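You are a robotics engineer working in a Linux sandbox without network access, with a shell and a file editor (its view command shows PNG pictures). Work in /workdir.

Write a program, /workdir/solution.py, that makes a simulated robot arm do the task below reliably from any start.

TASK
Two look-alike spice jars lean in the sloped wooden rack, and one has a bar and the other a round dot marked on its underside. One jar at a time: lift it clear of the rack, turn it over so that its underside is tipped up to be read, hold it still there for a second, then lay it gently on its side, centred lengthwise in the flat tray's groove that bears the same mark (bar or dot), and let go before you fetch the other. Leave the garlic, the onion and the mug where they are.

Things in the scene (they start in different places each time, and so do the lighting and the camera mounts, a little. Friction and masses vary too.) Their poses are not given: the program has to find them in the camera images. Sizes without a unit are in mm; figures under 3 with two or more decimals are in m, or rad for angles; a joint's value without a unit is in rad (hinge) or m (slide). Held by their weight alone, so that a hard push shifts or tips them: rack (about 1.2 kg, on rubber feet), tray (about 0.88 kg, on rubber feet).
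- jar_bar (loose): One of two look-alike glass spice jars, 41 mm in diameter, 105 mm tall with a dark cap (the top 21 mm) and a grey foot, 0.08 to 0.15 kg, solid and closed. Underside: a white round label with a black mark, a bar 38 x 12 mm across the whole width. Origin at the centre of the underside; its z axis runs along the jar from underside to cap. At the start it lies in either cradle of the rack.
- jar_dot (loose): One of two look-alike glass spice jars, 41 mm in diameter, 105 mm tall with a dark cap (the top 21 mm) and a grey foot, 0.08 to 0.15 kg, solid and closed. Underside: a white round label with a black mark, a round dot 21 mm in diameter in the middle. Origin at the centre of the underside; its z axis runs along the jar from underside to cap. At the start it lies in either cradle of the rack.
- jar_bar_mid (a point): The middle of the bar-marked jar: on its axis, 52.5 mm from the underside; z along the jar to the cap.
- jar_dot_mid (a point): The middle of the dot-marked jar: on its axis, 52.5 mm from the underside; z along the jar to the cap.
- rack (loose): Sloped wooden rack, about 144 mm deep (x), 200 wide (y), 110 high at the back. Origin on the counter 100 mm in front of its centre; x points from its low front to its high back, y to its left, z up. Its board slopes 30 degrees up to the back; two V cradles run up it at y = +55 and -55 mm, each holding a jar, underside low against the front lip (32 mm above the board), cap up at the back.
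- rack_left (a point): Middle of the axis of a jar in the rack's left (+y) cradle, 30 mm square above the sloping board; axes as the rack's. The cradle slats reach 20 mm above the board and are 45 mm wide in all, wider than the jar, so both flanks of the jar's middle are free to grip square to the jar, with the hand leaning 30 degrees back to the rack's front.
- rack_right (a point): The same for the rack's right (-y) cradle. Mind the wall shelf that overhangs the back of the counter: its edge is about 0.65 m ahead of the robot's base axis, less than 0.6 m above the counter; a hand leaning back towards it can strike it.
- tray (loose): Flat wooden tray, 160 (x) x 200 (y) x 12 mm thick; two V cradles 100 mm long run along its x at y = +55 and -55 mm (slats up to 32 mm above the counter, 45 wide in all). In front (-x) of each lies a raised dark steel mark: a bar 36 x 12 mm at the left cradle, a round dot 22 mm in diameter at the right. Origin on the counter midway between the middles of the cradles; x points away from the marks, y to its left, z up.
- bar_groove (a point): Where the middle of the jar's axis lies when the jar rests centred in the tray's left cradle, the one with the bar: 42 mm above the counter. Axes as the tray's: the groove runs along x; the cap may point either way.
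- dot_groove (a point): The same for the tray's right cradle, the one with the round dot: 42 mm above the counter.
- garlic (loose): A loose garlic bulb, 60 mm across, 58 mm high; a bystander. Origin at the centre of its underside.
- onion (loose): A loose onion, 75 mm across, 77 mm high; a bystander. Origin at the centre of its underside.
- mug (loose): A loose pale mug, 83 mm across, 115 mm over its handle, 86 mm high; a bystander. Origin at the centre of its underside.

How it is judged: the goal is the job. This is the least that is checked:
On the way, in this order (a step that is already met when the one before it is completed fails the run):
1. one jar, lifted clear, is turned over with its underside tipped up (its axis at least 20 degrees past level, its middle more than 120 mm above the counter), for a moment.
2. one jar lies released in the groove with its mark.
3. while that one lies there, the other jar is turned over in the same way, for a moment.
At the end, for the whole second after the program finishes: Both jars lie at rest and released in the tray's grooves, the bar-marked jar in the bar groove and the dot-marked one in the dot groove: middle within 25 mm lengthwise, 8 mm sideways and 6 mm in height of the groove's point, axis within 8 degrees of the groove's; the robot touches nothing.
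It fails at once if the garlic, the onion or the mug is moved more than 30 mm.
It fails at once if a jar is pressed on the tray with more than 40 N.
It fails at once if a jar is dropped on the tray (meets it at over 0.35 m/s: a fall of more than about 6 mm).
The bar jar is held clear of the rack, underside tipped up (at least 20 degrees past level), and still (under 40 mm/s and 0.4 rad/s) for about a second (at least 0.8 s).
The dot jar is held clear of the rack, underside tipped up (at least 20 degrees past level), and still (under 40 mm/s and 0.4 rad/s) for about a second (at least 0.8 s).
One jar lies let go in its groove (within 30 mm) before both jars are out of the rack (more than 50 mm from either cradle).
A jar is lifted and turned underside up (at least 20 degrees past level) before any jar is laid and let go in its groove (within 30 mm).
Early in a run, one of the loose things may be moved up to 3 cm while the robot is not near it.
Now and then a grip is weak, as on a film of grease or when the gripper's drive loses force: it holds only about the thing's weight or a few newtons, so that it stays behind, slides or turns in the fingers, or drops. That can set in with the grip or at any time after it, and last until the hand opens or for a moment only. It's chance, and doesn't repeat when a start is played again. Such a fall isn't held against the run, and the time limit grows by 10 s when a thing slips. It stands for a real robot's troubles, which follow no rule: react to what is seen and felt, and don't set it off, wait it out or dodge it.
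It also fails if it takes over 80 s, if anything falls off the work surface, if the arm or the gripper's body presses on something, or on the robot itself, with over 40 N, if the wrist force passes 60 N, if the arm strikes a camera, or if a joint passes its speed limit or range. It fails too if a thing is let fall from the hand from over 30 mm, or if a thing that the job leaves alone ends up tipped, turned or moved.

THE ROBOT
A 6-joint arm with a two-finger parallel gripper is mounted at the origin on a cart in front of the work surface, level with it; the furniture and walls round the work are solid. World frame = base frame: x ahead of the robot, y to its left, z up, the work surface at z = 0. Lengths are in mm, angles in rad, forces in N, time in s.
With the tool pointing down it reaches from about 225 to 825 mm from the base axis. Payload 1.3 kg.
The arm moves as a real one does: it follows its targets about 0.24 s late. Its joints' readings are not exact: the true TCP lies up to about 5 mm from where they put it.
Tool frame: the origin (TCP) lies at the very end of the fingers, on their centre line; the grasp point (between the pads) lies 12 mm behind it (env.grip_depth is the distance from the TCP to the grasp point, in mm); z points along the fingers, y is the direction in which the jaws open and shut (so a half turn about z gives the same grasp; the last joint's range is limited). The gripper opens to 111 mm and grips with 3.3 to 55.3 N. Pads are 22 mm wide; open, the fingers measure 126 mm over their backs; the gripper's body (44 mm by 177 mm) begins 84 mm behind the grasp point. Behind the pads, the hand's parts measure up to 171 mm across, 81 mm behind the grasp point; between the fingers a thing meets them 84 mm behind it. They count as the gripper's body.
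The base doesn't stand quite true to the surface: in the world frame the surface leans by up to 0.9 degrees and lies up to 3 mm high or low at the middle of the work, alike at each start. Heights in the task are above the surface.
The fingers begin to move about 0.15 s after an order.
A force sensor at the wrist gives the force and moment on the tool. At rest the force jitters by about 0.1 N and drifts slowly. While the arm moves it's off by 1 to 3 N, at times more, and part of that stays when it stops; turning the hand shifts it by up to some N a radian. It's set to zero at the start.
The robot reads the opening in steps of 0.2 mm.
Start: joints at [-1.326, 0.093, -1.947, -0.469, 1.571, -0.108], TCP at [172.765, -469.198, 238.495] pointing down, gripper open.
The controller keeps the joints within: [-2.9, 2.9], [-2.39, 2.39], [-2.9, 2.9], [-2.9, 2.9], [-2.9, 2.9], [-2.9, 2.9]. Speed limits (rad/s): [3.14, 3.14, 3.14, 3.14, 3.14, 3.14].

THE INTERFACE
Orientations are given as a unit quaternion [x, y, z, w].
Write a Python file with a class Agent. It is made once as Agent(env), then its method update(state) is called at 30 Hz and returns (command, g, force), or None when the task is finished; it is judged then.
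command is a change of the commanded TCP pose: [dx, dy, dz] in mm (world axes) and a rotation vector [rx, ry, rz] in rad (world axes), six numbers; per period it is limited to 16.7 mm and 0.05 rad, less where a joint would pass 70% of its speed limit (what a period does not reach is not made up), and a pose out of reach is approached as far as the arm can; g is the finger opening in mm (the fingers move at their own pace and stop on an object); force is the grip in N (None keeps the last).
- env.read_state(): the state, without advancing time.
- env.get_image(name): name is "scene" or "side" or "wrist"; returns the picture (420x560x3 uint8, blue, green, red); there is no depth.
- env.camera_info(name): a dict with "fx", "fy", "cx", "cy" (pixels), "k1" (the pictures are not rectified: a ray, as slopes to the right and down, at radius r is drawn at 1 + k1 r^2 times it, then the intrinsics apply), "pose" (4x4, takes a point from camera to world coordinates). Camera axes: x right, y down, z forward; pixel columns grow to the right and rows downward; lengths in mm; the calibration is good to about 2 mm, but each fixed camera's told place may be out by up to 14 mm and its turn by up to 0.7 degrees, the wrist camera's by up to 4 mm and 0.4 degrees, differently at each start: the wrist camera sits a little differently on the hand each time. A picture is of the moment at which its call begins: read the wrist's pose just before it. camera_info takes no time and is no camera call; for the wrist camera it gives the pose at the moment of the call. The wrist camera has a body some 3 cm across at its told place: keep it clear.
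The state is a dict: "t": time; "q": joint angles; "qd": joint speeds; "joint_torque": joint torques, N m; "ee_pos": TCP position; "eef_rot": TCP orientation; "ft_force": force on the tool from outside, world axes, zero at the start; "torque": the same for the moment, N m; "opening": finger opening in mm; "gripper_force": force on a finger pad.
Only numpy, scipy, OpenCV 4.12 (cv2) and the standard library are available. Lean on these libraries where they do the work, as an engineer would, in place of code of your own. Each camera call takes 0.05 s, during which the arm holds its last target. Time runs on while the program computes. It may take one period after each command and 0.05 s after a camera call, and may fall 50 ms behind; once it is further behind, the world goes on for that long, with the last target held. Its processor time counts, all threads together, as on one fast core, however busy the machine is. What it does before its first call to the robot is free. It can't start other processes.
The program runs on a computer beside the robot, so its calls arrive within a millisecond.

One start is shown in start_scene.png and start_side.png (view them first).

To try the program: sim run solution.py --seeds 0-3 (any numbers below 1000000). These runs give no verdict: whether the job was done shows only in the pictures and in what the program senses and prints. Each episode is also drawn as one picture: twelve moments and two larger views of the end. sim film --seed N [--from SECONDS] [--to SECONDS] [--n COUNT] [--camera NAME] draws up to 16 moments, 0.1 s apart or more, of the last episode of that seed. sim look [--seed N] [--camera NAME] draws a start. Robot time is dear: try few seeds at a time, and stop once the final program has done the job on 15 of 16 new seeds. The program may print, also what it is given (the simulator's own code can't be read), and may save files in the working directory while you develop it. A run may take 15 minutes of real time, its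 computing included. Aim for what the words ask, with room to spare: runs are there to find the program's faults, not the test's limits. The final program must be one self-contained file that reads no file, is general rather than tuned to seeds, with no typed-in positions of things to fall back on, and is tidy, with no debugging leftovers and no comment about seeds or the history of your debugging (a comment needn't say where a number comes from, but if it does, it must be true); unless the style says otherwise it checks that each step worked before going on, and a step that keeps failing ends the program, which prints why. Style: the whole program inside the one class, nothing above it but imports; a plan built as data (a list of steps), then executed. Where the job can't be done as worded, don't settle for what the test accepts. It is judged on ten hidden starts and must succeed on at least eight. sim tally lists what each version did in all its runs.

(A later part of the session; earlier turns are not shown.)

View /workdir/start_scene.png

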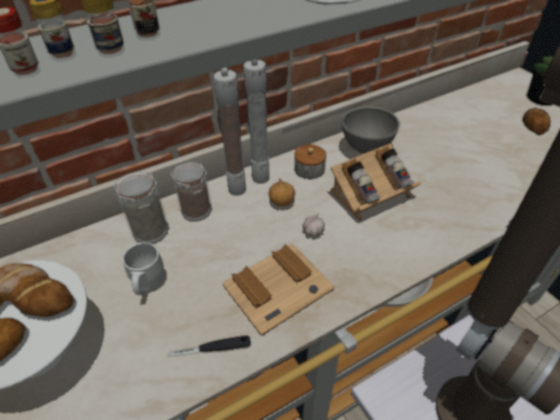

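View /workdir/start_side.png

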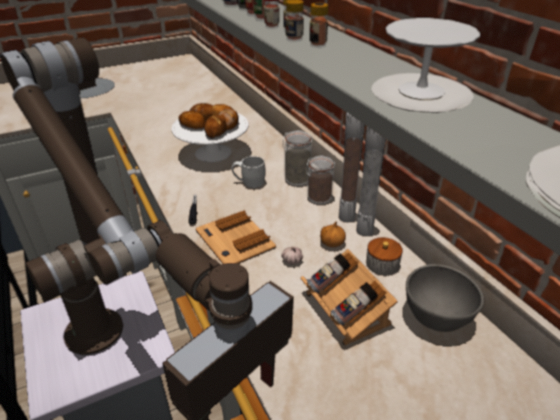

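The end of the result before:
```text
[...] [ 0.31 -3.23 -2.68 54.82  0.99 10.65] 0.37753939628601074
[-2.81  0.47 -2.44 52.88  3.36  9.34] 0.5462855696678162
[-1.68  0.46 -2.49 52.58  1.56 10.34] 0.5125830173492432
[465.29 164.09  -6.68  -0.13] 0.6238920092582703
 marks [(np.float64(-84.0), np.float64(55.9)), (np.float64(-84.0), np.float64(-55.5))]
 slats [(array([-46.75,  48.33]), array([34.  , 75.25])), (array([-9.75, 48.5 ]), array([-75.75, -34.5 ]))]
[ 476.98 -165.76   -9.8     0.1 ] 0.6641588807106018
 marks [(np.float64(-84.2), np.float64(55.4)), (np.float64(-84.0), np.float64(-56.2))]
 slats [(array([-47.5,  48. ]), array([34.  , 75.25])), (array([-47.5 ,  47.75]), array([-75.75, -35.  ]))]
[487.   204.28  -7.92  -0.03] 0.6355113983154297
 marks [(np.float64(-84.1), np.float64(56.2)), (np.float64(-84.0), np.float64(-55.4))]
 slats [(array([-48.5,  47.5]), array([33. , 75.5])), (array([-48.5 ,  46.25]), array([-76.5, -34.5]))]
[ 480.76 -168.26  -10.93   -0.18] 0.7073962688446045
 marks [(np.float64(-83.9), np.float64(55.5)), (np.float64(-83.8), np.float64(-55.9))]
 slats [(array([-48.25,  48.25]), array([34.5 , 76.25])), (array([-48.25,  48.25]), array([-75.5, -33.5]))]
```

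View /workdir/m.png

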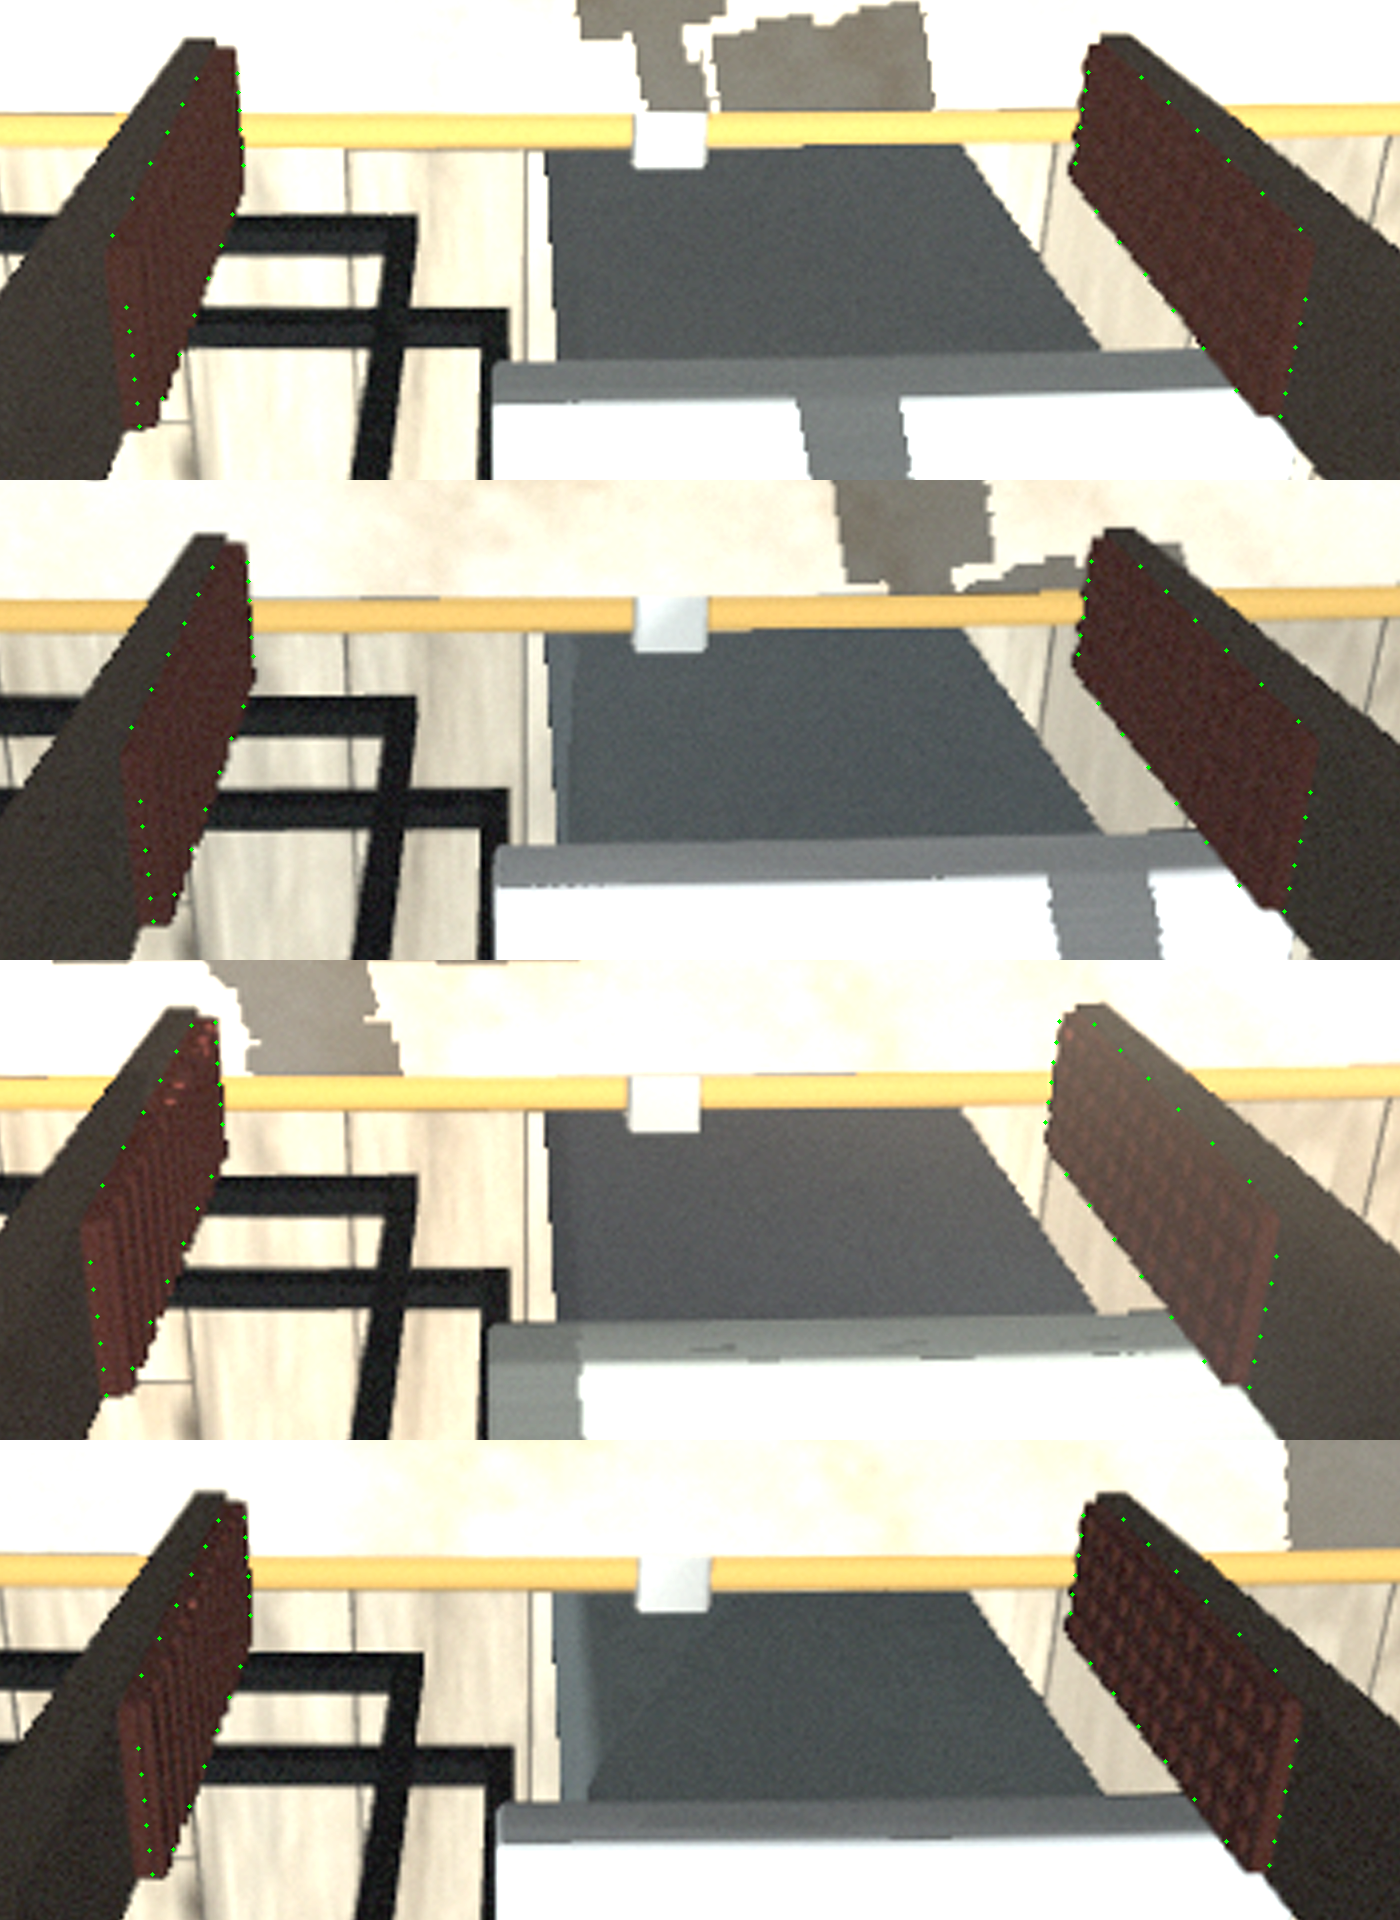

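```bash
cd /workdir; cat > solution.py <<'E'
import itertools
from types import SimpleNamespace

import cv2
import numpy as np
from scipy.optimize import differential_evolution
from scipy.spatial.transform import Rotation


class Agent:
    """Takes each jar from the rack, reads its underside and lays it in its groove.

    Lengths are in mm, angles in rad.
    A hand pose is (x, y, z, yaw, lean): yaw is the heading of the tool's x axis (the wrist
    camera's side), lean is how far that axis is raised; with lean 0 the fingers point down.
    A jar pose is (x, y, z, yaw, pitch): its middle and the direction from underside to cap.
    A rack or tray pose is (x, y, z, yaw).
    """

    class Failed(Exception):
        """A step did not do what it should."""

    RATE = 30
    MAX_TRIES = 4

    RADIUS, HALF_LENGTH, CAP_START = 20.3, 52.5, 32.0
    CRADLE_Y = 55.0
    RACK_SLOPE, RACK_JAR_HEIGHT = np.radians(30), 74.0
    GROOVE_HEIGHT = 42.0
    GROOVE_Y = {"bar": CRADLE_Y, "dot": -CRADLE_Y}
    WORK_X, WORK_Y = (270.0, 740.0), (-520.0, 520.0)

    FULL_OPENING, GRASP_OPENING = 111.0, 66.0
    GRIP_FORCE, LIGHT_FORCE = 35.0, 8.0
    TIP_DEPTH = 7.0          # fingertips past the jar's axis; at 10 they would meet the slats
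    PAD_SETBACK = 2.5        # from the fingertips to the end of the red pads
    CARRY_HEIGHT = 150.0
    READ_TILT = np.radians(40)
    MAX_LEAN = np.radians(50)
    GOOD_FIT = 0.5

    def __init__(self, env):
        self.env = env
        self.state = None
        self.position = self.rotation = None     # the commanded pose
        self.opening, self.force = self.FULL_OPENING, self.GRIP_FORCE
        self.holding = False
        self.camera_shift = np.zeros(3)          # correction of the wrist camera, tool frame
        self.rack = self.tray = None
        self.jars = [SimpleNamespace(pose=None, in_hand=None, mark=None, lost=False, laid=False)
                     for _ in range(2)]
        self.commands = self.execute(self.make_plan())

    def update(self, state):
        self.state = state
        return next(self.commands, None)

    # ------------------------------------------------------------------ the plan

    def make_plan(self):
        """A list of steps; `retry` is the index at which to go on when a step fails."""
        plan = []

        def add(action, jar=None, retry=None):
            plan.append(SimpleNamespace(action=action, jar=jar,
                                        retry=len(plan) if retry is None else retry))

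        add(self.calibrate_wrist_camera)
        add(self.survey)
        starts = []
        for jar in self.jars:
            starts.append(len(plan))
            for action in (self.locate, self.grasp, self.lift, self.read, self.carry,
                           self.lay, self.check_laid):
                add(action, jar, starts[-1])
        add(self.check_still_laid, self.jars[0], starts[0])
        return plan

    def execute(self, plan):
        self.adopt_measured_pose()
        failures = [0] * len(plan)
        index = 0
        while index < len(plan):
            step = plan[index]
            if step.jar and step.jar.laid and step.action != self.check_still_laid:
                index += 1
                continue
            try:
                yield from step.action(step.jar) if step.jar else step.action()
                index += 1
            except self.Failed as why:
                print(f"{self.state['t']:.1f} s: {step.action.__name__} failed: {why}")
                failures[index] += 1
                if step.jar:
                    yield from self.free_hand(step.jar)
                if failures[index] >= self.MAX_TRIES:
                    print(f"Giving up: {step.action.__name__} keeps failing ({why}).")
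                    return
                index = step.retry
        print("Both jars lie in their grooves.")

    # ------------------------------------------------------------------ the steps

    def calibrate_wrist_camera(self):
        """Corrects the camera's place on the hand from where it sees the red finger pads."""
        yield from self.wait(0.1)
        self.camera_shift = np.zeros(3)
        view = self.look("wrist", in_tool_frame=True)
        half_gap, u = self.state["opening"] / 2, np.linspace(0.15, 0.85, 6)
        half_width, length, thickness = 10.3, 53.0, 2.5

        def outline(grow):
            across = half_width * (2 * u - 1)
            one = np.vstack([self.points(-half_width - grow, half_gap, -length * u),
                             self.points(half_width, half_gap + thickness + grow / 2, -length * u),
                             self.points(across, half_gap, grow),
                             self.points(across, half_gap, -length - grow)])
            return np.vstack([one, one * [1, -1, 1]]) - [0, 0, self.PAD_SETBACK]

        def score(shifts):
            steps = [self.sample(view, shifts[:, None] + outline(-d))
                     - self.sample(view, shifts[:, None] + outline(d)) for d in (0.6, 2.0)]
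            return np.tanh(np.hstack(steps)[..., 2] / 0.3).mean(1)

        shift, quality = self.maximise(score, [0, 0, 0], [6, 6, 6])
        self.require(quality > 0.2, "the finger pads are not seen")
        self.camera_shift = -shift

    def survey(self):
        """Finds the rack and the tray roughly in the scene camera's picture."""
        view = self.look("scene")
        xs, ys = np.arange(*self.WORK_X, 10), np.arange(*self.WORK_Y, 10)
        yaws = np.arange(-0.75, 0.76, 0.15)
        self.tray, quality = self.match_regions(view, self.tray_regions(), xs, ys, yaws)
        self.require(quality > 0.55, "the tray is not seen")
        self.rack, quality = self.match_regions(view, self.rack_regions(), xs, ys, yaws)
        self.require(quality > 0.45, "the rack is not seen")
        towards_tray = np.sign(self.tray[1] - self.rack[1])
        for jar, side in zip(self.jars, (towards_tray, -towards_tray)):
            middle = self.place(self.rack, self.points(0, side * self.CRADLE_Y, self.RACK_JAR_HEIGHT))
            jar.pose = np.r_[middle[0], self.rack[3], self.RACK_SLOPE]
        yield from self.move([400, -250, 230, 0, 0.1], settle=False)

    def locate(self, jar):
        """Measures the jar's pose from two wrist pictures taken side by side."""
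        self.opening = self.FULL_OPENING
        if jar.lost:
            yield from self.search(jar)
        yield from self.move(self.hand_at(jar, back=110, aside=60))
        first = self.look("wrist")
        near = np.arange(-42, 43, 3.5)
        guesses = jar.pose + self.grid(near, near, [0], np.arange(-0.24, 0.25, 0.08), [0])
        pose, quality = self.fit_jar([first], guesses, [6, 6, 14, 0.12, 0.15])
        jar.lost = True
        self.require(quality > self.GOOD_FIT, "the jar is not where it was expected")
        jar.pose = pose
        yield from self.move(self.hand_at(jar, back=75))
        pose, quality = self.fit_jar([first, self.look("wrist")], pose[None], [8, 8, 14, 0.1, 0.2])
        self.require(quality > self.GOOD_FIT, "the two pictures of the jar disagree")
        jar.pose, jar.lost = pose, False
        jar.laid = self.in_groove(jar)

    def grasp(self, jar):
        self.opening, self.force = self.GRASP_OPENING, self.GRIP_FORCE
        yield from self.move(self.hand_at(jar, back=35))
        blocked = yield from self.feel(self.hand_at(jar, back=-self.TIP_DEPTH), speed=45, limit=7)
        self.require(not blocked, "something is in the fingers' way")
        self.opening = 0.0
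        yield from self.wait_for_fingers()
        gap = self.state["opening"]
        self.require(abs(gap - 2 * self.RADIUS) < 3, f"the fingers closed to {gap:.1f} mm")
        self.holding = True
        hand = self.hand_pose()
        pitch = jar.pose[4] if np.cos(jar.pose[3] - hand[3]) > 0 else np.pi - jar.pose[4]
        jar.in_hand = np.array([0, 0, -self.TIP_DEPTH, 0, hand[4] - pitch])

    def lift(self, jar):
        clear = self.hand_at(jar, back=45, along=3)
        yield from self.move(clear, speed=150, settle=False)
        clear[2] = max(clear[2], self.CARRY_HEIGHT - 15)
        yield from self.move(clear)
        self.measure_in_hand(jar)

    def read(self, jar):
        """Tips the underside up towards the fixed cameras, holds it still and reads the mark."""
        if jar.mark:
            return
        spot = np.r_[self.clear_spot(), self.CARRY_HEIGHT + 10]
        to_camera = np.asarray(self.env.camera_info("scene")["pose"])[:3, 3] - spot
        facing = np.arctan2(-to_camera[1], -to_camera[0])
        for share in (0.4, 1.0, 0.7):
            lean = jar.in_hand[4] - self.READ_TILT
            self.require(lean > -self.MAX_LEAN - 0.1, "the jar has turned in the fingers")
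            yield from self.move(self.hand_for(jar, spot, share * facing, lean))
            before = jar.in_hand
            self.measure_in_hand(jar)
            scores = [self.mark_scores(self.look(name), jar) for name in ("scene", "side")]
            yield from self.wait(1.0)
            during = jar.in_hand
            self.measure_in_hand(jar)
            steady = abs(jar.in_hand[4] - during[4]) < 0.1 and abs(jar.in_hand[4] - before[4]) < 0.17
            best = max(scores, key=lambda s: max(s.values()))
            mark = max(best, key=best.get)
            if steady and best[mark] > 0.7 and abs(best["bar"] - best["dot"]) > 0.15:
                self.require(all(other.mark != mark for other in self.jars),
                             f"both jars seem to bear a {mark}")
                jar.mark = mark
                print(f"{self.state['t']:.1f} s: this jar bears a {mark}.")
                return
        raise self.Failed("the mark cannot be read")

    def carry(self, jar):
        """Brings the jar level over the front of its groove and measures the tray from there."""
        over = self.groove(jar, along=-55, above=self.CARRY_HEIGHT - self.GROOVE_HEIGHT)
        yield from self.move(self.hand_level(jar, over))
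        self.measure_in_hand(jar)
        self.measure_tray(self.look("wrist", held=jar))

    def lay(self, jar):
        """Lowers the jar until the groove is felt to carry it, then lets go."""
        yield from self.move(self.hand_level(jar, self.groove(jar, above=35)))
        self.measure_in_hand(jar)
        yield from self.move(self.hand_level(jar, self.groove(jar, above=9)), speed=80)
        unloaded = self.state["ft_force"].copy()
        touched = yield from self.feel(self.hand_level(jar, self.groove(jar, above=-10)),
                                       speed=8, limit=2.5)
        self.require(touched, "the groove is not felt")
        yield from self.seat(unloaded)
        jar.pose = self.held_pose(jar)
        yield from self.let_go()

    def check_laid(self, jar):
        yield from self.move(np.r_[self.groove(jar, along=-15, above=100), self.tray[3], 0])
        near = np.arange(-30, 31, 3.0)
        guesses = jar.pose + self.grid(near, near, [0], [0], [0])
        pose, quality = self.fit_jar([self.look("wrist")], guesses, [4, 4, 5, 0.1, 0.05])
        jar.lost = quality < self.GOOD_FIT
        self.require(not jar.lost, "the jar is not seen in its groove")
        jar.pose = pose
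        jar.laid = self.in_groove(jar)
        self.require(jar.laid, "the jar does not lie true in its groove")

    def check_still_laid(self, jar):
        jar.laid = False
        yield from self.check_laid(jar)

    # ------------------------------------------------------------------ recovery

    def free_hand(self, jar):
        """After a failure: puts down whatever is still held and leaves the hand open and clear."""
        yield from self.settle()
        if self.holding:
            try:
                yield from self.set_down(jar)
            except self.Failed as why:
                print(f"{self.state['t']:.1f} s: while setting the jar down: {why}")
        if jar.in_hand is not None:
            jar.pose[:2] = self.state["ee_pos"][:2]
            jar.lost, jar.in_hand = True, None
        yield from self.let_go()

    def set_down(self, jar):
        """Lays a badly held jar on the counter, gripping lightly so that it can turn level."""
        hand = self.hand_pose()
        hand[2] = max(hand[2], self.CARRY_HEIGHT)
        yield from self.move(hand, settle=False)
        lean = np.clip(self.wrap(jar.in_hand[4], np.pi), -0.7, 0.7)
        hand = np.r_[self.clear_spot(), hand[2], 0, lean]
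        yield from self.move(hand)
        self.force = self.LIGHT_FORCE
        hand[2] = 12
        yield from self.feel(hand, speed=40, limit=6)

    def search(self, jar):
        """Looks for a dropped jar from above, nearest its last known place first."""
        stations = self.grid([400, 500], [-300, -100, 100, 300])
        stations = stations[np.argsort(np.linalg.norm(stations - jar.pose[:2], axis=1))]
        for x, y in [(np.clip(jar.pose[0] - 20, 380, 500), jar.pose[1]), *stations[:6]]:
            yield from self.move([x, y, 230, 0, 0])
            view = self.look("wrist")
            guesses = self.cap_guesses(view)
            for other in self.jars:
                if other is not jar and not other.lost:
                    guesses = guesses[np.linalg.norm(guesses[:, :2] - other.pose[:2], axis=1) > 36]
            if len(guesses):
                pose, quality = self.fit_jar([view], guesses, [8, 8, 14, 0.2, 0.25], tries=3)
                if quality > self.GOOD_FIT:
                    jar.pose = pose
                    return
        raise self.Failed("the jar is nowhere to be seen")

    # ------------------------------------------------------------------ geometry

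    def require(self, condition, why):
        if not condition:
            raise self.Failed(why)

    @staticmethod
    def wrap(angle, period=2 * np.pi):
        return (angle + period / 2) % period - period / 2

    @staticmethod
    def points(x, y, z):
        return np.stack(np.broadcast_arrays(x, y, z), -1).reshape(-1, 3).astype(float)

    @staticmethod
    def grid(*axes):
        return np.stack(np.meshgrid(*axes, indexing="ij"), -1).reshape(-1, len(axes)).astype(float)

    @staticmethod
    def direction(yaw, pitch):
        return np.stack([np.cos(yaw) * np.cos(pitch), np.sin(yaw) * np.cos(pitch), np.sin(pitch)], -1)

    @staticmethod
    def orientation(yaw, lean):
        return Rotation.from_euler("ZYX", [yaw, -lean, np.pi])

    @staticmethod
    def place(poses, points):
        """Takes points of the rack or tray to the world, for one pose or an array of them."""
        x, y, z, yaw = (poses[..., i, None] for i in range(4))
        c, s = np.cos(yaw), np.sin(yaw)
        return np.stack([x + c * points[:, 0] - s * points[:, 1],
                         y + s * points[:, 0] + c * points[:, 1], z + points[:, 2]], -1)

    def groove(self, jar, along=0.0, above=0.0):
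        point = self.points(along, self.GROOVE_Y[jar.mark], self.GROOVE_HEIGHT + above)
        return self.place(self.tray, point)[0]

    def in_groove(self, jar):
        if not jar.mark:
            return False
        offset = Rotation.from_euler("z", -self.tray[3]).apply(jar.pose[:3] - self.groove(jar))
        skew = np.hypot(self.wrap(jar.pose[3] - self.tray[3], np.pi), jar.pose[4])
        return bool(np.all(np.abs(offset) < [10, 6, 9]) and skew < 0.12)

    def clear_spot(self):
        """The strip of counter in front of the rack."""
        return self.place(self.rack, self.points(-135, 0, 0))[0, :2]

    def hand_at(self, jar, back, along=0.0, aside=0.0):
        """The hand square to a resting jar, its fingertips `back` short of the jar's axis."""
        middle, yaw, pitch = jar.pose[:3], jar.pose[3], jar.pose[4]
        bearing = np.arctan2(middle[1], middle[0])
        if abs(pitch) > np.radians(65):
            yaw = bearing if pitch > 0 else bearing + np.pi
        turn = self.wrap(yaw - bearing)
        if abs(turn) > np.pi / 2 and (jar.mark or abs(pitch) > np.radians(40)):
            turn, pitch = self.wrap(turn + np.pi), -pitch
        yaw = bearing + np.clip(turn, -2.6, 2.9)
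        lean = np.clip(pitch, -0.5, self.MAX_LEAN - 0.1)
        offset = self.orientation(yaw, lean).apply([along, -aside, -back])
        return np.r_[middle + offset, yaw, lean]

    def hand_for(self, jar, middle, yaw, lean):
        """The hand pose that brings the held jar's middle to a point."""
        return np.r_[middle - self.orientation(yaw, lean).apply(jar.in_hand[:3]), yaw, lean]

    def hand_level(self, jar, middle):
        lean = self.wrap(jar.in_hand[4], np.pi)
        self.require(abs(lean) < 0.45, "the jar has turned in the fingers")
        return self.hand_for(jar, middle, self.tray[3] + jar.in_hand[3], lean)

    def held_pose(self, jar):
        hand = Rotation.from_quat(self.state["eef_rot"])
        axis = hand.apply(self.direction(*jar.in_hand[3:]))
        return np.r_[self.state["ee_pos"] + hand.apply(jar.in_hand[:3]),
                     np.arctan2(axis[1], axis[0]), np.arcsin(axis[2])]

    # ------------------------------------------------------------------ motion

    def adopt_measured_pose(self):
        self.position = np.array(self.state["ee_pos"])
        self.rotation = Rotation.from_quat(self.state["eef_rot"])

    def hand_pose(self):
        yaw, pitch, _ = self.rotation.as_euler("ZYX")
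        bearing = np.arctan2(self.position[1], self.position[0])
        return np.r_[self.position, bearing + self.wrap(yaw - bearing + 0.15) - 0.15, -pitch]

    def command(self, pose=None):
        """One period's command towards a hand pose; notices a jar slipping out of the fingers."""
        if self.holding and self.state["opening"] < 2 * self.RADIUS - 5:
            self.holding = False
            self.opening = self.GRASP_OPENING
            raise self.Failed("the jar slipped out of the fingers")
        change = np.zeros(6)
        if pose is not None:
            rotation = self.orientation(*pose[3:])
            change = np.r_[pose[:3] - self.position, (rotation * self.rotation.inv()).as_rotvec()]
            self.position, self.rotation = np.array(pose[:3]), rotation
        return change, self.opening, self.force

    def wait(self, seconds):
        for _ in range(round(seconds * self.RATE)):
            yield self.command()

    def settle(self):
        yield from self.wait(0.3)
        for _ in range(self.RATE):
            if np.abs(self.state["qd"]).max() < 0.015:
                break
            yield self.command()

    def wait_for_fingers(self):
        yield from self.wait(0.3)
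        for _ in range(20):
            before = self.state["opening"]
            yield from self.wait(0.1)
            if abs(self.state["opening"] - before) < 0.3:
                break

    def move(self, target, speed=350.0, settle=True):
        """A smooth straight move of the hand."""
        start = self.hand_pose()
        way = np.asarray(target, float) - start
        distance, turn = np.linalg.norm(way[:3]), np.linalg.norm(way[3:])
        seconds = max(np.pi / 2 * distance / speed, np.pi / 2 * turn / 1.1, 0.06 * np.sqrt(distance))
        for phase in np.linspace(0, np.pi, int(seconds * self.RATE) + 3)[1:]:
            yield self.command(start + way * (1 - np.cos(phase)) / 2)
        if settle:
            yield from self.settle()

    def feel(self, target, speed, limit):
        """Moves steadily until the target is reached or something pushes back; says if it did."""
        start, unloaded = self.hand_pose(), self.state["ft_force"].copy()
        way = target - start
        distance = np.linalg.norm(way[:3])
        heading, count = way[:3] / distance, int(distance / speed * self.RATE) + 1
        for i in range(1, count + 12):
            if (unloaded - self.state["ft_force"]) @ heading > limit:
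                pose = self.hand_pose()
                pose[:3] += heading * ((self.state["ee_pos"] - pose[:3]) @ heading)
                yield self.command(pose)
                return True
            yield self.command(start + way * min(i / count, 1))
        return False

    def seat(self, unloaded):
        """Presses lightly while yielding sideways, so that the jar rests on both slats."""
        sideways = self.direction(self.tray[3] + np.pi / 2, 0.0)
        for _ in range(self.RATE):
            push = self.state["ft_force"] - unloaded
            pose = self.hand_pose()
            pose[:3] += sideways * np.clip(0.03 * (push @ sideways), -0.15, 0.15)
            pose[2] += np.clip(0.03 * (push[2] - 4), -0.15, 0.3)
            yield self.command(pose)

    def let_go(self):
        """Opens the fingers and backs off to the carrying height."""
        self.holding = False
        self.opening = max(self.opening, self.GRASP_OPENING)
        yield from self.wait_for_fingers()
        hand = self.hand_pose()
        if hand[2] < self.CARRY_HEIGHT - 20:
            hand[:3] -= self.rotation.apply([0, 0, 45])
            yield from self.move(hand, speed=200, settle=False)
            hand[2] = max(hand[2], self.CARRY_HEIGHT - 10)
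            yield from self.move(hand, settle=False)

    # ------------------------------------------------------------------ pictures

    def look(self, name, in_tool_frame=False, held=None):
        """Takes a picture. Its features: log red/blue, log brightness and log red/green."""
        state = self.env.read_state()
        view = SimpleNamespace(**self.env.camera_info(name))
        view.image = self.env.get_image(name)
        smooth = cv2.GaussianBlur(view.image.astype(np.float32), (0, 0), 0.6) + 8
        blue, green, red = cv2.split(smooth)
        bright = cv2.max(cv2.max(blue, green), red)
        white = np.float32(np.percentile(bright[::4, ::4], 85))
        view.features = np.log(cv2.merge([red / blue, bright / white, red / green]))
        pose = np.asarray(view.pose)
        view.axes, view.centre = pose[:3, :3], pose[:3, 3]
        if name == "wrist":
            hand = Rotation.from_quat(state["eef_rot"]).as_matrix()
            view.axes = hand.T @ view.axes
            view.centre = hand.T @ (view.centre - state["ee_pos"]) + self.camera_shift
            if not in_tool_frame:
                self.blank_hand(view, state["opening"], held)
                view.axes, view.centre = hand @ view.axes, hand @ view.centre + state["ee_pos"]
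        return view

    def blank_hand(self, view, opening, held):
        """Marks the pixels that show the gripper, or the jar in it, as unknown."""
        fingers = [self.grid([-13, 13], [s * (opening / 2 - 2), s * (opening / 2 + 12)], [-90, 2])
                   for s in (1, -1)]
        boxes = fingers + [self.grid([-24, 24], [-90, 90], [-115, -92])]
        if held:
            box = self.grid([-56, 56], [-23, 23], [-23, 23])
            boxes.append(held.in_hand[:3] + Rotation.from_euler("y", -held.in_hand[4]).apply(box))
        for box in boxes:
            hull = cv2.convexHull(self.project(view, box).astype(np.int32))
            cv2.fillConvexPoly(view.features, hull, (np.nan,) * 3)

    @staticmethod
    def project(view, points):
        local = (points - view.centre).astype(np.float32) @ view.axes.astype(np.float32)
        u, v = local[..., 0] / local[..., 2], local[..., 1] / local[..., 2]
        scale = 1 + np.float32(view.k1) * np.minimum(u * u + v * v, 2)
        return np.stack([u * scale * view.fx + view.cx, v * scale * view.fy + view.cy], -1)

    def sample(self, view, points):
        """The features at an (n, m, 3) array of points; NaN where they cannot be seen."""
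        return cv2.remap(view.features, self.project(view, points).astype(np.float32), None,
                         cv2.INTER_LINEAR, borderValue=(np.nan,) * 3)

    @staticmethod
    def maximise(score, centre, span, rounds=35):
        """The best parameters within centre +- span, for a score that rates many at once."""
        centre, span = np.asarray(centre, float), np.asarray(span, float)
        found = differential_evolution(
            lambda x: -score(x.T), np.c_[centre - span, centre + span], x0=centre, popsize=14,
            maxiter=rounds, mutation=(0.4, 0.8), recombination=0.9, tol=0, polish=False,
            vectorized=True, updating="deferred", seed=0)
        return found.x, -found.fun

    # ------------------------------------------------------------------ rack and tray

    def tray_regions(self):
        """Groups of tray points, each with the look it should have and its weight."""
        xs, ys = np.linspace(-95, 45, 5), np.linspace(-88, 88, 5)
        board = np.vstack([self.grid(xs, [-90, 0, 90], [12]), self.grid([-35, 0, 35], [-55, 55], [25])])
        around = np.vstack([self.grid(xs, [-114, 114], [8]), self.grid([-120, 75], ys, [8])])
        marks = self.grid([-83], [-55, 55], [14])
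        return [(board, "wood", 1.0), (around, "wood", -0.85), (marks, "wood", -0.15)]

    def rack_regions(self):
        """The same for the rack, whose origin is taken on the counter midway between the jars."""
        def on_slope(*axes):
            slope = Rotation.from_euler("y", -self.RACK_SLOPE)
            return slope.apply(self.grid(*axes)) + [0, 0, self.RACK_JAR_HEIGHT]

        along = np.linspace(-40, 70, 5)
        return [(on_slope(along, [-10, 10, 90], [-30]), "wood", 0.6),
                (on_slope([-42, -28, 8, 22], [-61, -49, 49, 61], [10]), "wood", -0.6),
                (on_slope([39, 47], [-62, -48, 48, 62], [8]), "dark", 0.4),
                (on_slope([-90], [-70, 0, 70], [-20]), "wood", -0.2)]

    def match_regions(self, view, regions, xs, ys, yaws):
        """The pose on a grid at which the regions look most as they should."""
        counter = np.nanmedian(self.sample(view, self.grid(xs, ys, [0])[None]), axis=(0, 1))
        if view.centre[2] < 500:
            counter[0] = np.nanpercentile(view.features[:250:4, ::4, 0], 25)
        poses, scores = self.grid(yaws, xs, ys, [0])[:, [1, 2, 3, 0]], []
        for batch in np.split(poses, len(yaws)):
            score = 0
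            for points, kind, weight in regions:
                seen = self.sample(view, self.place(batch, points))
                like = (seen[..., 0] - counter[0] - 0.08) / 0.25 if kind == "wood" else -seen[..., 1] * 2 - 1
                score = score + weight * np.nan_to_num(np.clip(like, 0, 1), nan=0.5).mean(1)
            scores.append(score)
        scores = np.concatenate(scores)
        return poses[scores.argmax()], scores.max()

    def measure_tray(self, view):
        """Fits the outline of the board and of its two marks to a wrist picture."""
        near = np.arange(-48, 49, 4)
        rough, _ = self.match_regions(view, self.tray_regions(), self.tray[0] + near,
                                      self.tray[1] + near, self.tray[3] + np.arange(-0.25, 0.26, 0.05))
        eye = Rotation.from_euler("z", -rough[3]).apply(view.centre - rough[:3])
        u, ring = np.linspace(-0.9, 0.9, 14), np.linspace(0, 2 * np.pi, 10, endpoint=False)

        def outline(grow):
            def height(side_face_seen):
                return 2 if side_face_seen else 12
            return np.vstack([
                self.points(80 * u - 25, 99.3 + grow, height(eye[1] > 100)),
                self.points(80 * u - 25, -99.3 - grow, height(eye[1] < -100)),
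                self.points(54.5 + grow, 100 * u, height(eye[0] > 55)),
                self.points(-104.5 - grow, 100 * u, height(eye[0] < -105)),
                self.points(-83 + (11 - grow) * np.cos(ring), -55 + (11 - grow) * np.sin(ring), 14),
                self.grid([-89 + grow, -77 - grow], [43, 55, 67], [14]),
                self.grid([-85, -81], [37 + grow, 73 - grow], [14])])

        pairs = [(outline(-d), outline(d)) for d in (1.0, 3.0)]

        def score(poses):
            steps = [self.sample(view, self.place(poses, wood)) - self.sample(view, self.place(poses, other))
                     for wood, other in pairs]
            return np.nan_to_num(np.tanh(np.hstack(steps)[..., 0] / 0.35), nan=0.3).mean(1)

        pose, quality = self.maximise(score, rough, [12, 12, 12, 0.1])
        self.require(quality > 0.4, "the tray is not seen")
        self.tray = pose

    # ------------------------------------------------------------------ jars

    def jar_outline(self, view, poses, grow):
        """Points just off the edges a camera sees of each jar pose: 22 of the cap, then the body."""
        middle, axis = poses[:, :3], self.direction(poses[:, 3], poses[:, 4])
        to_eye = view.centre - middle
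        along = np.sum(to_eye * axis, 1, keepdims=True)
        front = to_eye - along * axis
        distance = np.linalg.norm(front, axis=1, keepdims=True)
        front /= distance
        limb = np.arccos(np.minimum(self.RADIUS / distance, 1))
        arc, r, h = np.linspace(-1.1, 1.1, 7), self.RADIUS, self.HALF_LENGTH
        parts = [(np.repeat(np.linspace(35, 49, 4), 2), limb * np.tile([1, -1], 4), r + grow),
                 (self.CAP_START - grow, arc, r),
                 (h + grow, arc + np.pi * (along > h), r + grow / 2),
                 (np.repeat(np.linspace(-47, 20, 9), 2), limb * np.tile([1, -1], 9), r + grow),
                 (-h - grow, arc + np.pi * (along < -h), r + grow / 2)]
        height, angle, radius = (np.hstack(column).astype(np.float32) for column in
                                 zip(*(np.broadcast_arrays(*part, along)[:3] for part in parts)))
        local = np.stack([height, radius * np.cos(angle), radius * np.sin(angle)], -1)
        return middle[:, None] + local @ np.stack([axis, front, np.cross(axis, front)], 1)

    def jar_score(self, view, poses, gaps=(0.8, 2.5)):
        """How well jar poses fit: a dark cap on lighter ground, a change of colour round the body."""
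        total = 0
        for gap in gaps:
            inside = self.sample(view, self.jar_outline(view, poses, -gap))
            step = self.sample(view, self.jar_outline(view, poses, gap)) - inside
            dark = np.clip((-inside[:, :22, 1] - 0.6) / 0.4, 0, 1)
            cap = np.tanh(step[:, :22, 1] / 0.5) * dark
            body = np.tanh(np.hypot(step[:, 22:, 0] / 0.25, step[:, 22:, 1] / 0.6))
            total = total + 0.55 * np.nan_to_num(cap, nan=0.25).mean(1) \
                + 0.45 * np.nan_to_num(body, nan=0.25).mean(1)
        return total / len(gaps)

    def fit_jar(self, views, guesses, span, tries=1):
        """Refines the most promising guesses; returns the best jar pose and its score."""
        rating = np.concatenate([self.jar_score(views[0], batch, gaps=(3.0,))
                                 for batch in np.array_split(guesses, len(guesses) // 2000 + 1)])
        fits = []
        for _ in range(tries):
            guess = guesses[rating.argmax()]
            rating[np.all(np.abs(guesses - guess) < span, axis=1)] = -1
            fits.append(self.maximise(
                lambda poses: np.mean([self.jar_score(view, poses) for view in views], 0), guess, span))
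        return max(fits, key=lambda fit: fit[1])

    def cap_guesses(self, view):
        """Jar poses, lying, leaning or standing, that put the cap on a dark patch of the picture."""
        guesses = []
        for cap_height, pitch in ((21, 0), (40, 0), (45, 0.3), (25, -0.3), (95, self.RACK_SLOPE),
                                  (95, np.pi / 2), (11, -np.pi / 2)):
            caps = self.grid(np.arange(*self.WORK_X, 6), np.arange(*self.WORK_Y, 6), [cap_height])
            patch = self.grid([-5, 5], [-5, 5], [0])
            caps = caps[np.all(self.sample(view, caps[:, None] + patch)[..., 1] < -0.85, axis=1)]
            yaws = np.arange(0, 2 * np.pi, 0.2) if abs(pitch) < 1 else [0.0]
            for yaw in yaws:
                middles = caps - 42 * self.direction(yaw, pitch)
                guesses.append(np.c_[middles, np.tile([yaw, pitch], (len(caps), 1))])
        return np.vstack(guesses)

    def measure_in_hand(self, jar):
        """Updates the jar's pose in the tool frame, in case it has slid or turned in the fingers."""
        view = self.look("wrist", in_tool_frame=True)
        span = [5, 1.5, 5, 0.02, 0.12]
        pose, quality = self.fit_jar([view], jar.in_hand[None] * [1, 0, 1, 0, 1], span)
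        if quality < self.GOOD_FIT + 0.1:
            guesses = self.grid(np.arange(-40, 41, 4), [0], np.arange(-28, 9, 4), [0],
                                jar.in_hand[4] + np.arange(-1.2, 1.21, 0.1))
            pose, quality = max((pose, quality), self.fit_jar([view], guesses, span, tries=2),
                                key=lambda fit: fit[1])
        self.require(quality > self.GOOD_FIT, "the jar is not seen in the fingers as it should be")
        jar.in_hand = pose

    def mark_scores(self, view, jar):
        """How well the underside, seen square on at 1 mm a pixel, matches a bar and a dot."""
        pose = self.held_pose(jar)
        axis = self.direction(*pose[3:])
        across = self.direction(pose[3] + np.pi / 2, 0.0)
        a, b = np.mgrid[-50:51, -50:51]
        plane = pose[:3] - self.HALF_LENGTH * axis + a[..., None] * across + b[..., None] * np.cross(axis, across)
        grey = cv2.cvtColor(view.image, cv2.COLOR_BGR2GRAY).astype(np.float32)
        seen = cv2.remap(grey, self.project(view, plane).astype(np.float32), None, cv2.INTER_CUBIC)
        a, b = np.mgrid[-20:21, -20:21]
        label = np.hypot(a, b) <= 18
        shapes = [("dot", np.hypot(a, b) <= 10.5)] + [
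            ("bar", np.abs(a * np.cos(turn) + b * np.sin(turn)) <= 6)
            for turn in np.linspace(0, np.pi, 12, endpoint=False)]
        scores = {"bar": 0.0, "dot": 0.0}
        for mark, black in shapes:
            template = cv2.GaussianBlur(np.float32(~black), (0, 0), 2.5)
            match = cv2.matchTemplate(seen, template, cv2.TM_CCOEFF_NORMED, mask=np.float32(label))
            scores[mark] = max(scores[mark], float(np.nan_to_num(match, posinf=0).max()))
        return scores
E
sed -i '/^import itertools/d' solution.py
cat > hooks.py <<'E'

import pickle, time, os
np.set_printoptions(precision=2,suppress=True,linewidth=170)
class Agent(Agent):
    def __init__(s,env):
        s.views=[];s.log=[];s.fits=[]
        super().__init__(env)
    def update(s,st):
        try: r=super().update(st)
        except Exception:
            s.dump(); raise
        s.log.append((st,s.position.copy()))
        if r is None or (st['t']>78 and len(s.log)%30==0): s.dump()
        return r
    def dump(s):
        key='%.1f'%s.env.camera_info('scene')['pose'][0][3]
        print('dump',key,'shift',s.camera_shift)
        for v in s.views: v.features=None
        pickle.dump((s.views,s.log,s.fits),open('d/r%s.pkl'%key,'wb'))
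    def look(s,name,**k):
        v=super().look(name,**k); v.name=name;v.k=k.get('in_tool_frame');v.t=s.state['t'];s.views.append(v); return v
    def fit_jar(s,views,g,span,tries=1):
        t=time.process_time();r=super().fit_jar(views,g,span,tries)
        print(' %.1f'%s.state['t'],'hand' if views[0].k else 'jar%d'%len(views),r[0],'%.2f n=%d cpu %.2f'%(r[1],len(g),time.process_time()-t));s.fits.append((views[-1],r));return r
    def match_regions(s,*a):
        r=super().match_regions(*a);print(' %.1f'%s.state['t'],'regions',r[0],'%.2f'%r[1]);return r
    def maximise(s,score,c,span,**k):
        r=super().maximise(score,c,span,**k)
        if len(c)<5: print('  fit',r[0],'%.2f'%r[1])
        return r
    def mark_scores(s,*a):
        r=super().mark_scores(*a);print('  marks',{k:round(x,2) for k,x in r.items()});return r
    def seat(s,u):
        a=s.state['ee_pos'].copy();pk=0
        for c in super().seat(u):
            pk=max(pk,np.linalg.norm(s.state['ft_force']-u));yield c
        j=[j for j in s.jars if j.mark and not j.laid][0]
        print(' %.1f seat'%s.state['t'],s.state['ee_pos']-a,'F',s.state['ft_force']-u,'peak %.1f'%pk,'off',s.held_pose(j)[:3]-s.groove(j),'gap',s.state['opening'])
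E
cat > dev.sh <<'E'
cat solution.py hooks.py $2 > dev.py; sim run dev.py --seeds $1
E
sh dev.sh 0
```

```text
seed 0: stopped at 84.22 s: the program stopped with an error, or used up its computing time (84.22 s, 1.53 s of it while the program computed)
  peaks (forces smoothed over 0.04 s; joint_speed as a share of its limit): {'wrist_N': 7.25, 'joint_speed': 0.53}
  printed:
    Traceback (most recent call last):
      File "/workdir/dev.py", line 688, in update
        try: r=super().update(st)
               ~~~~~~~~~~~~~~^^^^
      File "/workdir/dev.py", line 55, in update
        return next(self.commands, None)
      File "/workdir/dev.py", line 88, in execute
        yield from step.action(step.jar) if step.jar else step.action()
      File "/workdir/dev.py", line 157, in locate
        pose, quality = self.fit_jar([first, self.look("wrist")], pose[None], [8, 8, 14, 0.1, 0.2])
                        ~~~~~~~~~~~~^^^^^^^^^^^^^^^^^^^^^^^^^^^^^^^^^^^^^^^^^^^^^^^^^^^^^^^^^^^^^^^
      File "/workdir/dev.py", line 702, in fit_jar
        t=time.process_time();r=super().fit_jar(views,g,span,tries)
                                ~~~~~~~~~~~~~~~^^^^^^^^^^^^^^^^^^^^
      File "/workdir/dev.py", line 623, in fit_jar
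        rating = np.concatenate([self.jar_score(views[0], batch, gaps=(3.0,))
                                 ~~~~~~~~~~~~~~^^^^^^^^^^^^^^^^^^^^^^^^^^^^^^
      File "/workdir/dev.py", line 612, in jar_score
        inside = self.sample(view, self.jar_outline(view, poses, -gap))
      File "/workdir/dev.py", line 504, in sample
        return cv2.remap(view.features, self.project(view, points).astype(np.float32), None,
               ~~~~~~~~~^^^^^^^^^^^^^^^^^^^^^^^^^^^^^^^^^^^^^^^^^^^^^^^^^^^^^^^^^^^^^^^^^^^^
    cv2.error: OpenCV(4.12.0) /io/opencv/modules/imgproc/src/imgwarp.cpp:694: error: (-215:Assertion failed) !ssize.empty() in function 'remapBilinear'
    
      fit [-1.24  0.99 -1.24] 0.49
     0.1 regions [ 470.   -160.      0.      0.15] 0.91
     0.1 regions [540.   150.     0.    -0.15] 0.85
     4.6 jar1 [537.39 102.87  75.06  -0.2    0.52] 0.91 n=4375 cpu 0.16
     5.9 jar2 [536.71 103.24  75.85  -0.2    0.51] 0.89 n=1 cpu 0.18
     10.2 hand [-4.79 -0.27 -2.   -0.01  0.03] 0.84 n=1 cpu 0.10
     12.6 hand [-5.82  0.4   1.26 -0.01  0.02] 0.88 n=1 cpu 0.10
      marks {'bar': 0.71, 'dot': 0.98}
      marks {'bar': 0.78, 'dot': 0.94}
     13.8 hand [-5.67  0.36  1.08 -0.01  0.02] 0.88 n=1 cpu 0.09
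    13.8 s: this jar bears a dot.
     16.1 hand [-5.34  0.16  0.86 -0.01  0.02] 0.91 n=1 cpu 0.12
     16.1 regions [ 482.   -188.      0.      0.15] 0.83
      fit [ 480.54 -182.74   -7.31    0.1 ] 0.63
     17.4 hand [-5.39  0.17  0.71 -0.01  0.01] 0.89 n=1 cpu 0.09
    21.2 s: lay failed: the groove is not felt
     31.3 jar1 [399.98 166.88  11.98   6.28  -0.07] 0.80 n=11279 cpu 0.37
     33.0 jar1 [400.73 165.34  13.02   6.28  -0.02] 0.79 n=4375 cpu 0.12
     34.2 jar2 [400.7  165.81  14.27   6.28  -0.01] 0.80 n=1 cpu 0.18
     38.7 hand [ 1.7  -1.43 -3.62  0.02  0.07] 0.76 n=1 cpu 0.11
     41.2 hand [ 0.93  0.08  1.37 -0.01  0.02] 0.90 n=1 cpu 0.08
     41.2 regions [ 480.54 -186.74    0.      0.1 ] 0.76
      fit [ 480.25 -182.86   -7.2     0.09] 0.63
     42.5 hand [ 0.52  0.47  3.31 -0.01  0.02] 0.89 n=1 cpu 0.09
    46.2 s: lay failed: the groove is not felt
     56.3 jar1 [405.92 166.78  12.28  -0.01  -0.05] 0.80 n=10911 cpu 0.37
     57.8 jar1 [406.49 165.33  12.96  -0.01  -0.02] 0.79 n=4375 cpu 0.10
     59.0 jar2 [406.44 165.7   14.    -0.    -0.01] 0.80 n=1 cpu 0.21
     63.7 hand [-0.21 -1.26 -2.    0.02  0.07] 0.78 n=1 cpu 0.12
     66.1 hand [-1.14  0.31  3.   -0.01  0.02] 0.88 n=1 cpu 0.07
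     66.1 regions [ 480.25 -186.86    0.      0.09] 0.76
      fit [ 480.27 -182.87   -7.41    0.09] 0.63
     67.5 hand [-1.73  0.63  4.74 -0.01  0.03] 0.87 n=1 cpu 0.10
    71.2 s: lay failed: the groove is not felt
    dump -105.5 shift [ 1.24 -0.99  1.24]
    dump -105.5 shift [ 1.24 -0.99  1.24]
    dump -105.5 shift [ 1.24 -0.99  1.24]
     81.4 jar1 [403.81 166.65  10.95  -0.01  -0.07] 0.79 n=11095 cpu 0.27
    dump -105.5 shift [ 1.24 -0.99  1.24]
    dump -105.5 shift [ 1.24 -0.99  1.24]
     83.0 jar1 [402.54 160.65  -2.14   0.03   0.06] 0.76 n=4375 cpu 0.09
    dump -105.5 shift [ 1.24 -0.99  1.24]
    dump -105.5 shift [ 1.24 -0.99  1.24]
seed 0 drawn, picture: /workdir/pics/film_6_0.png
1 run
```

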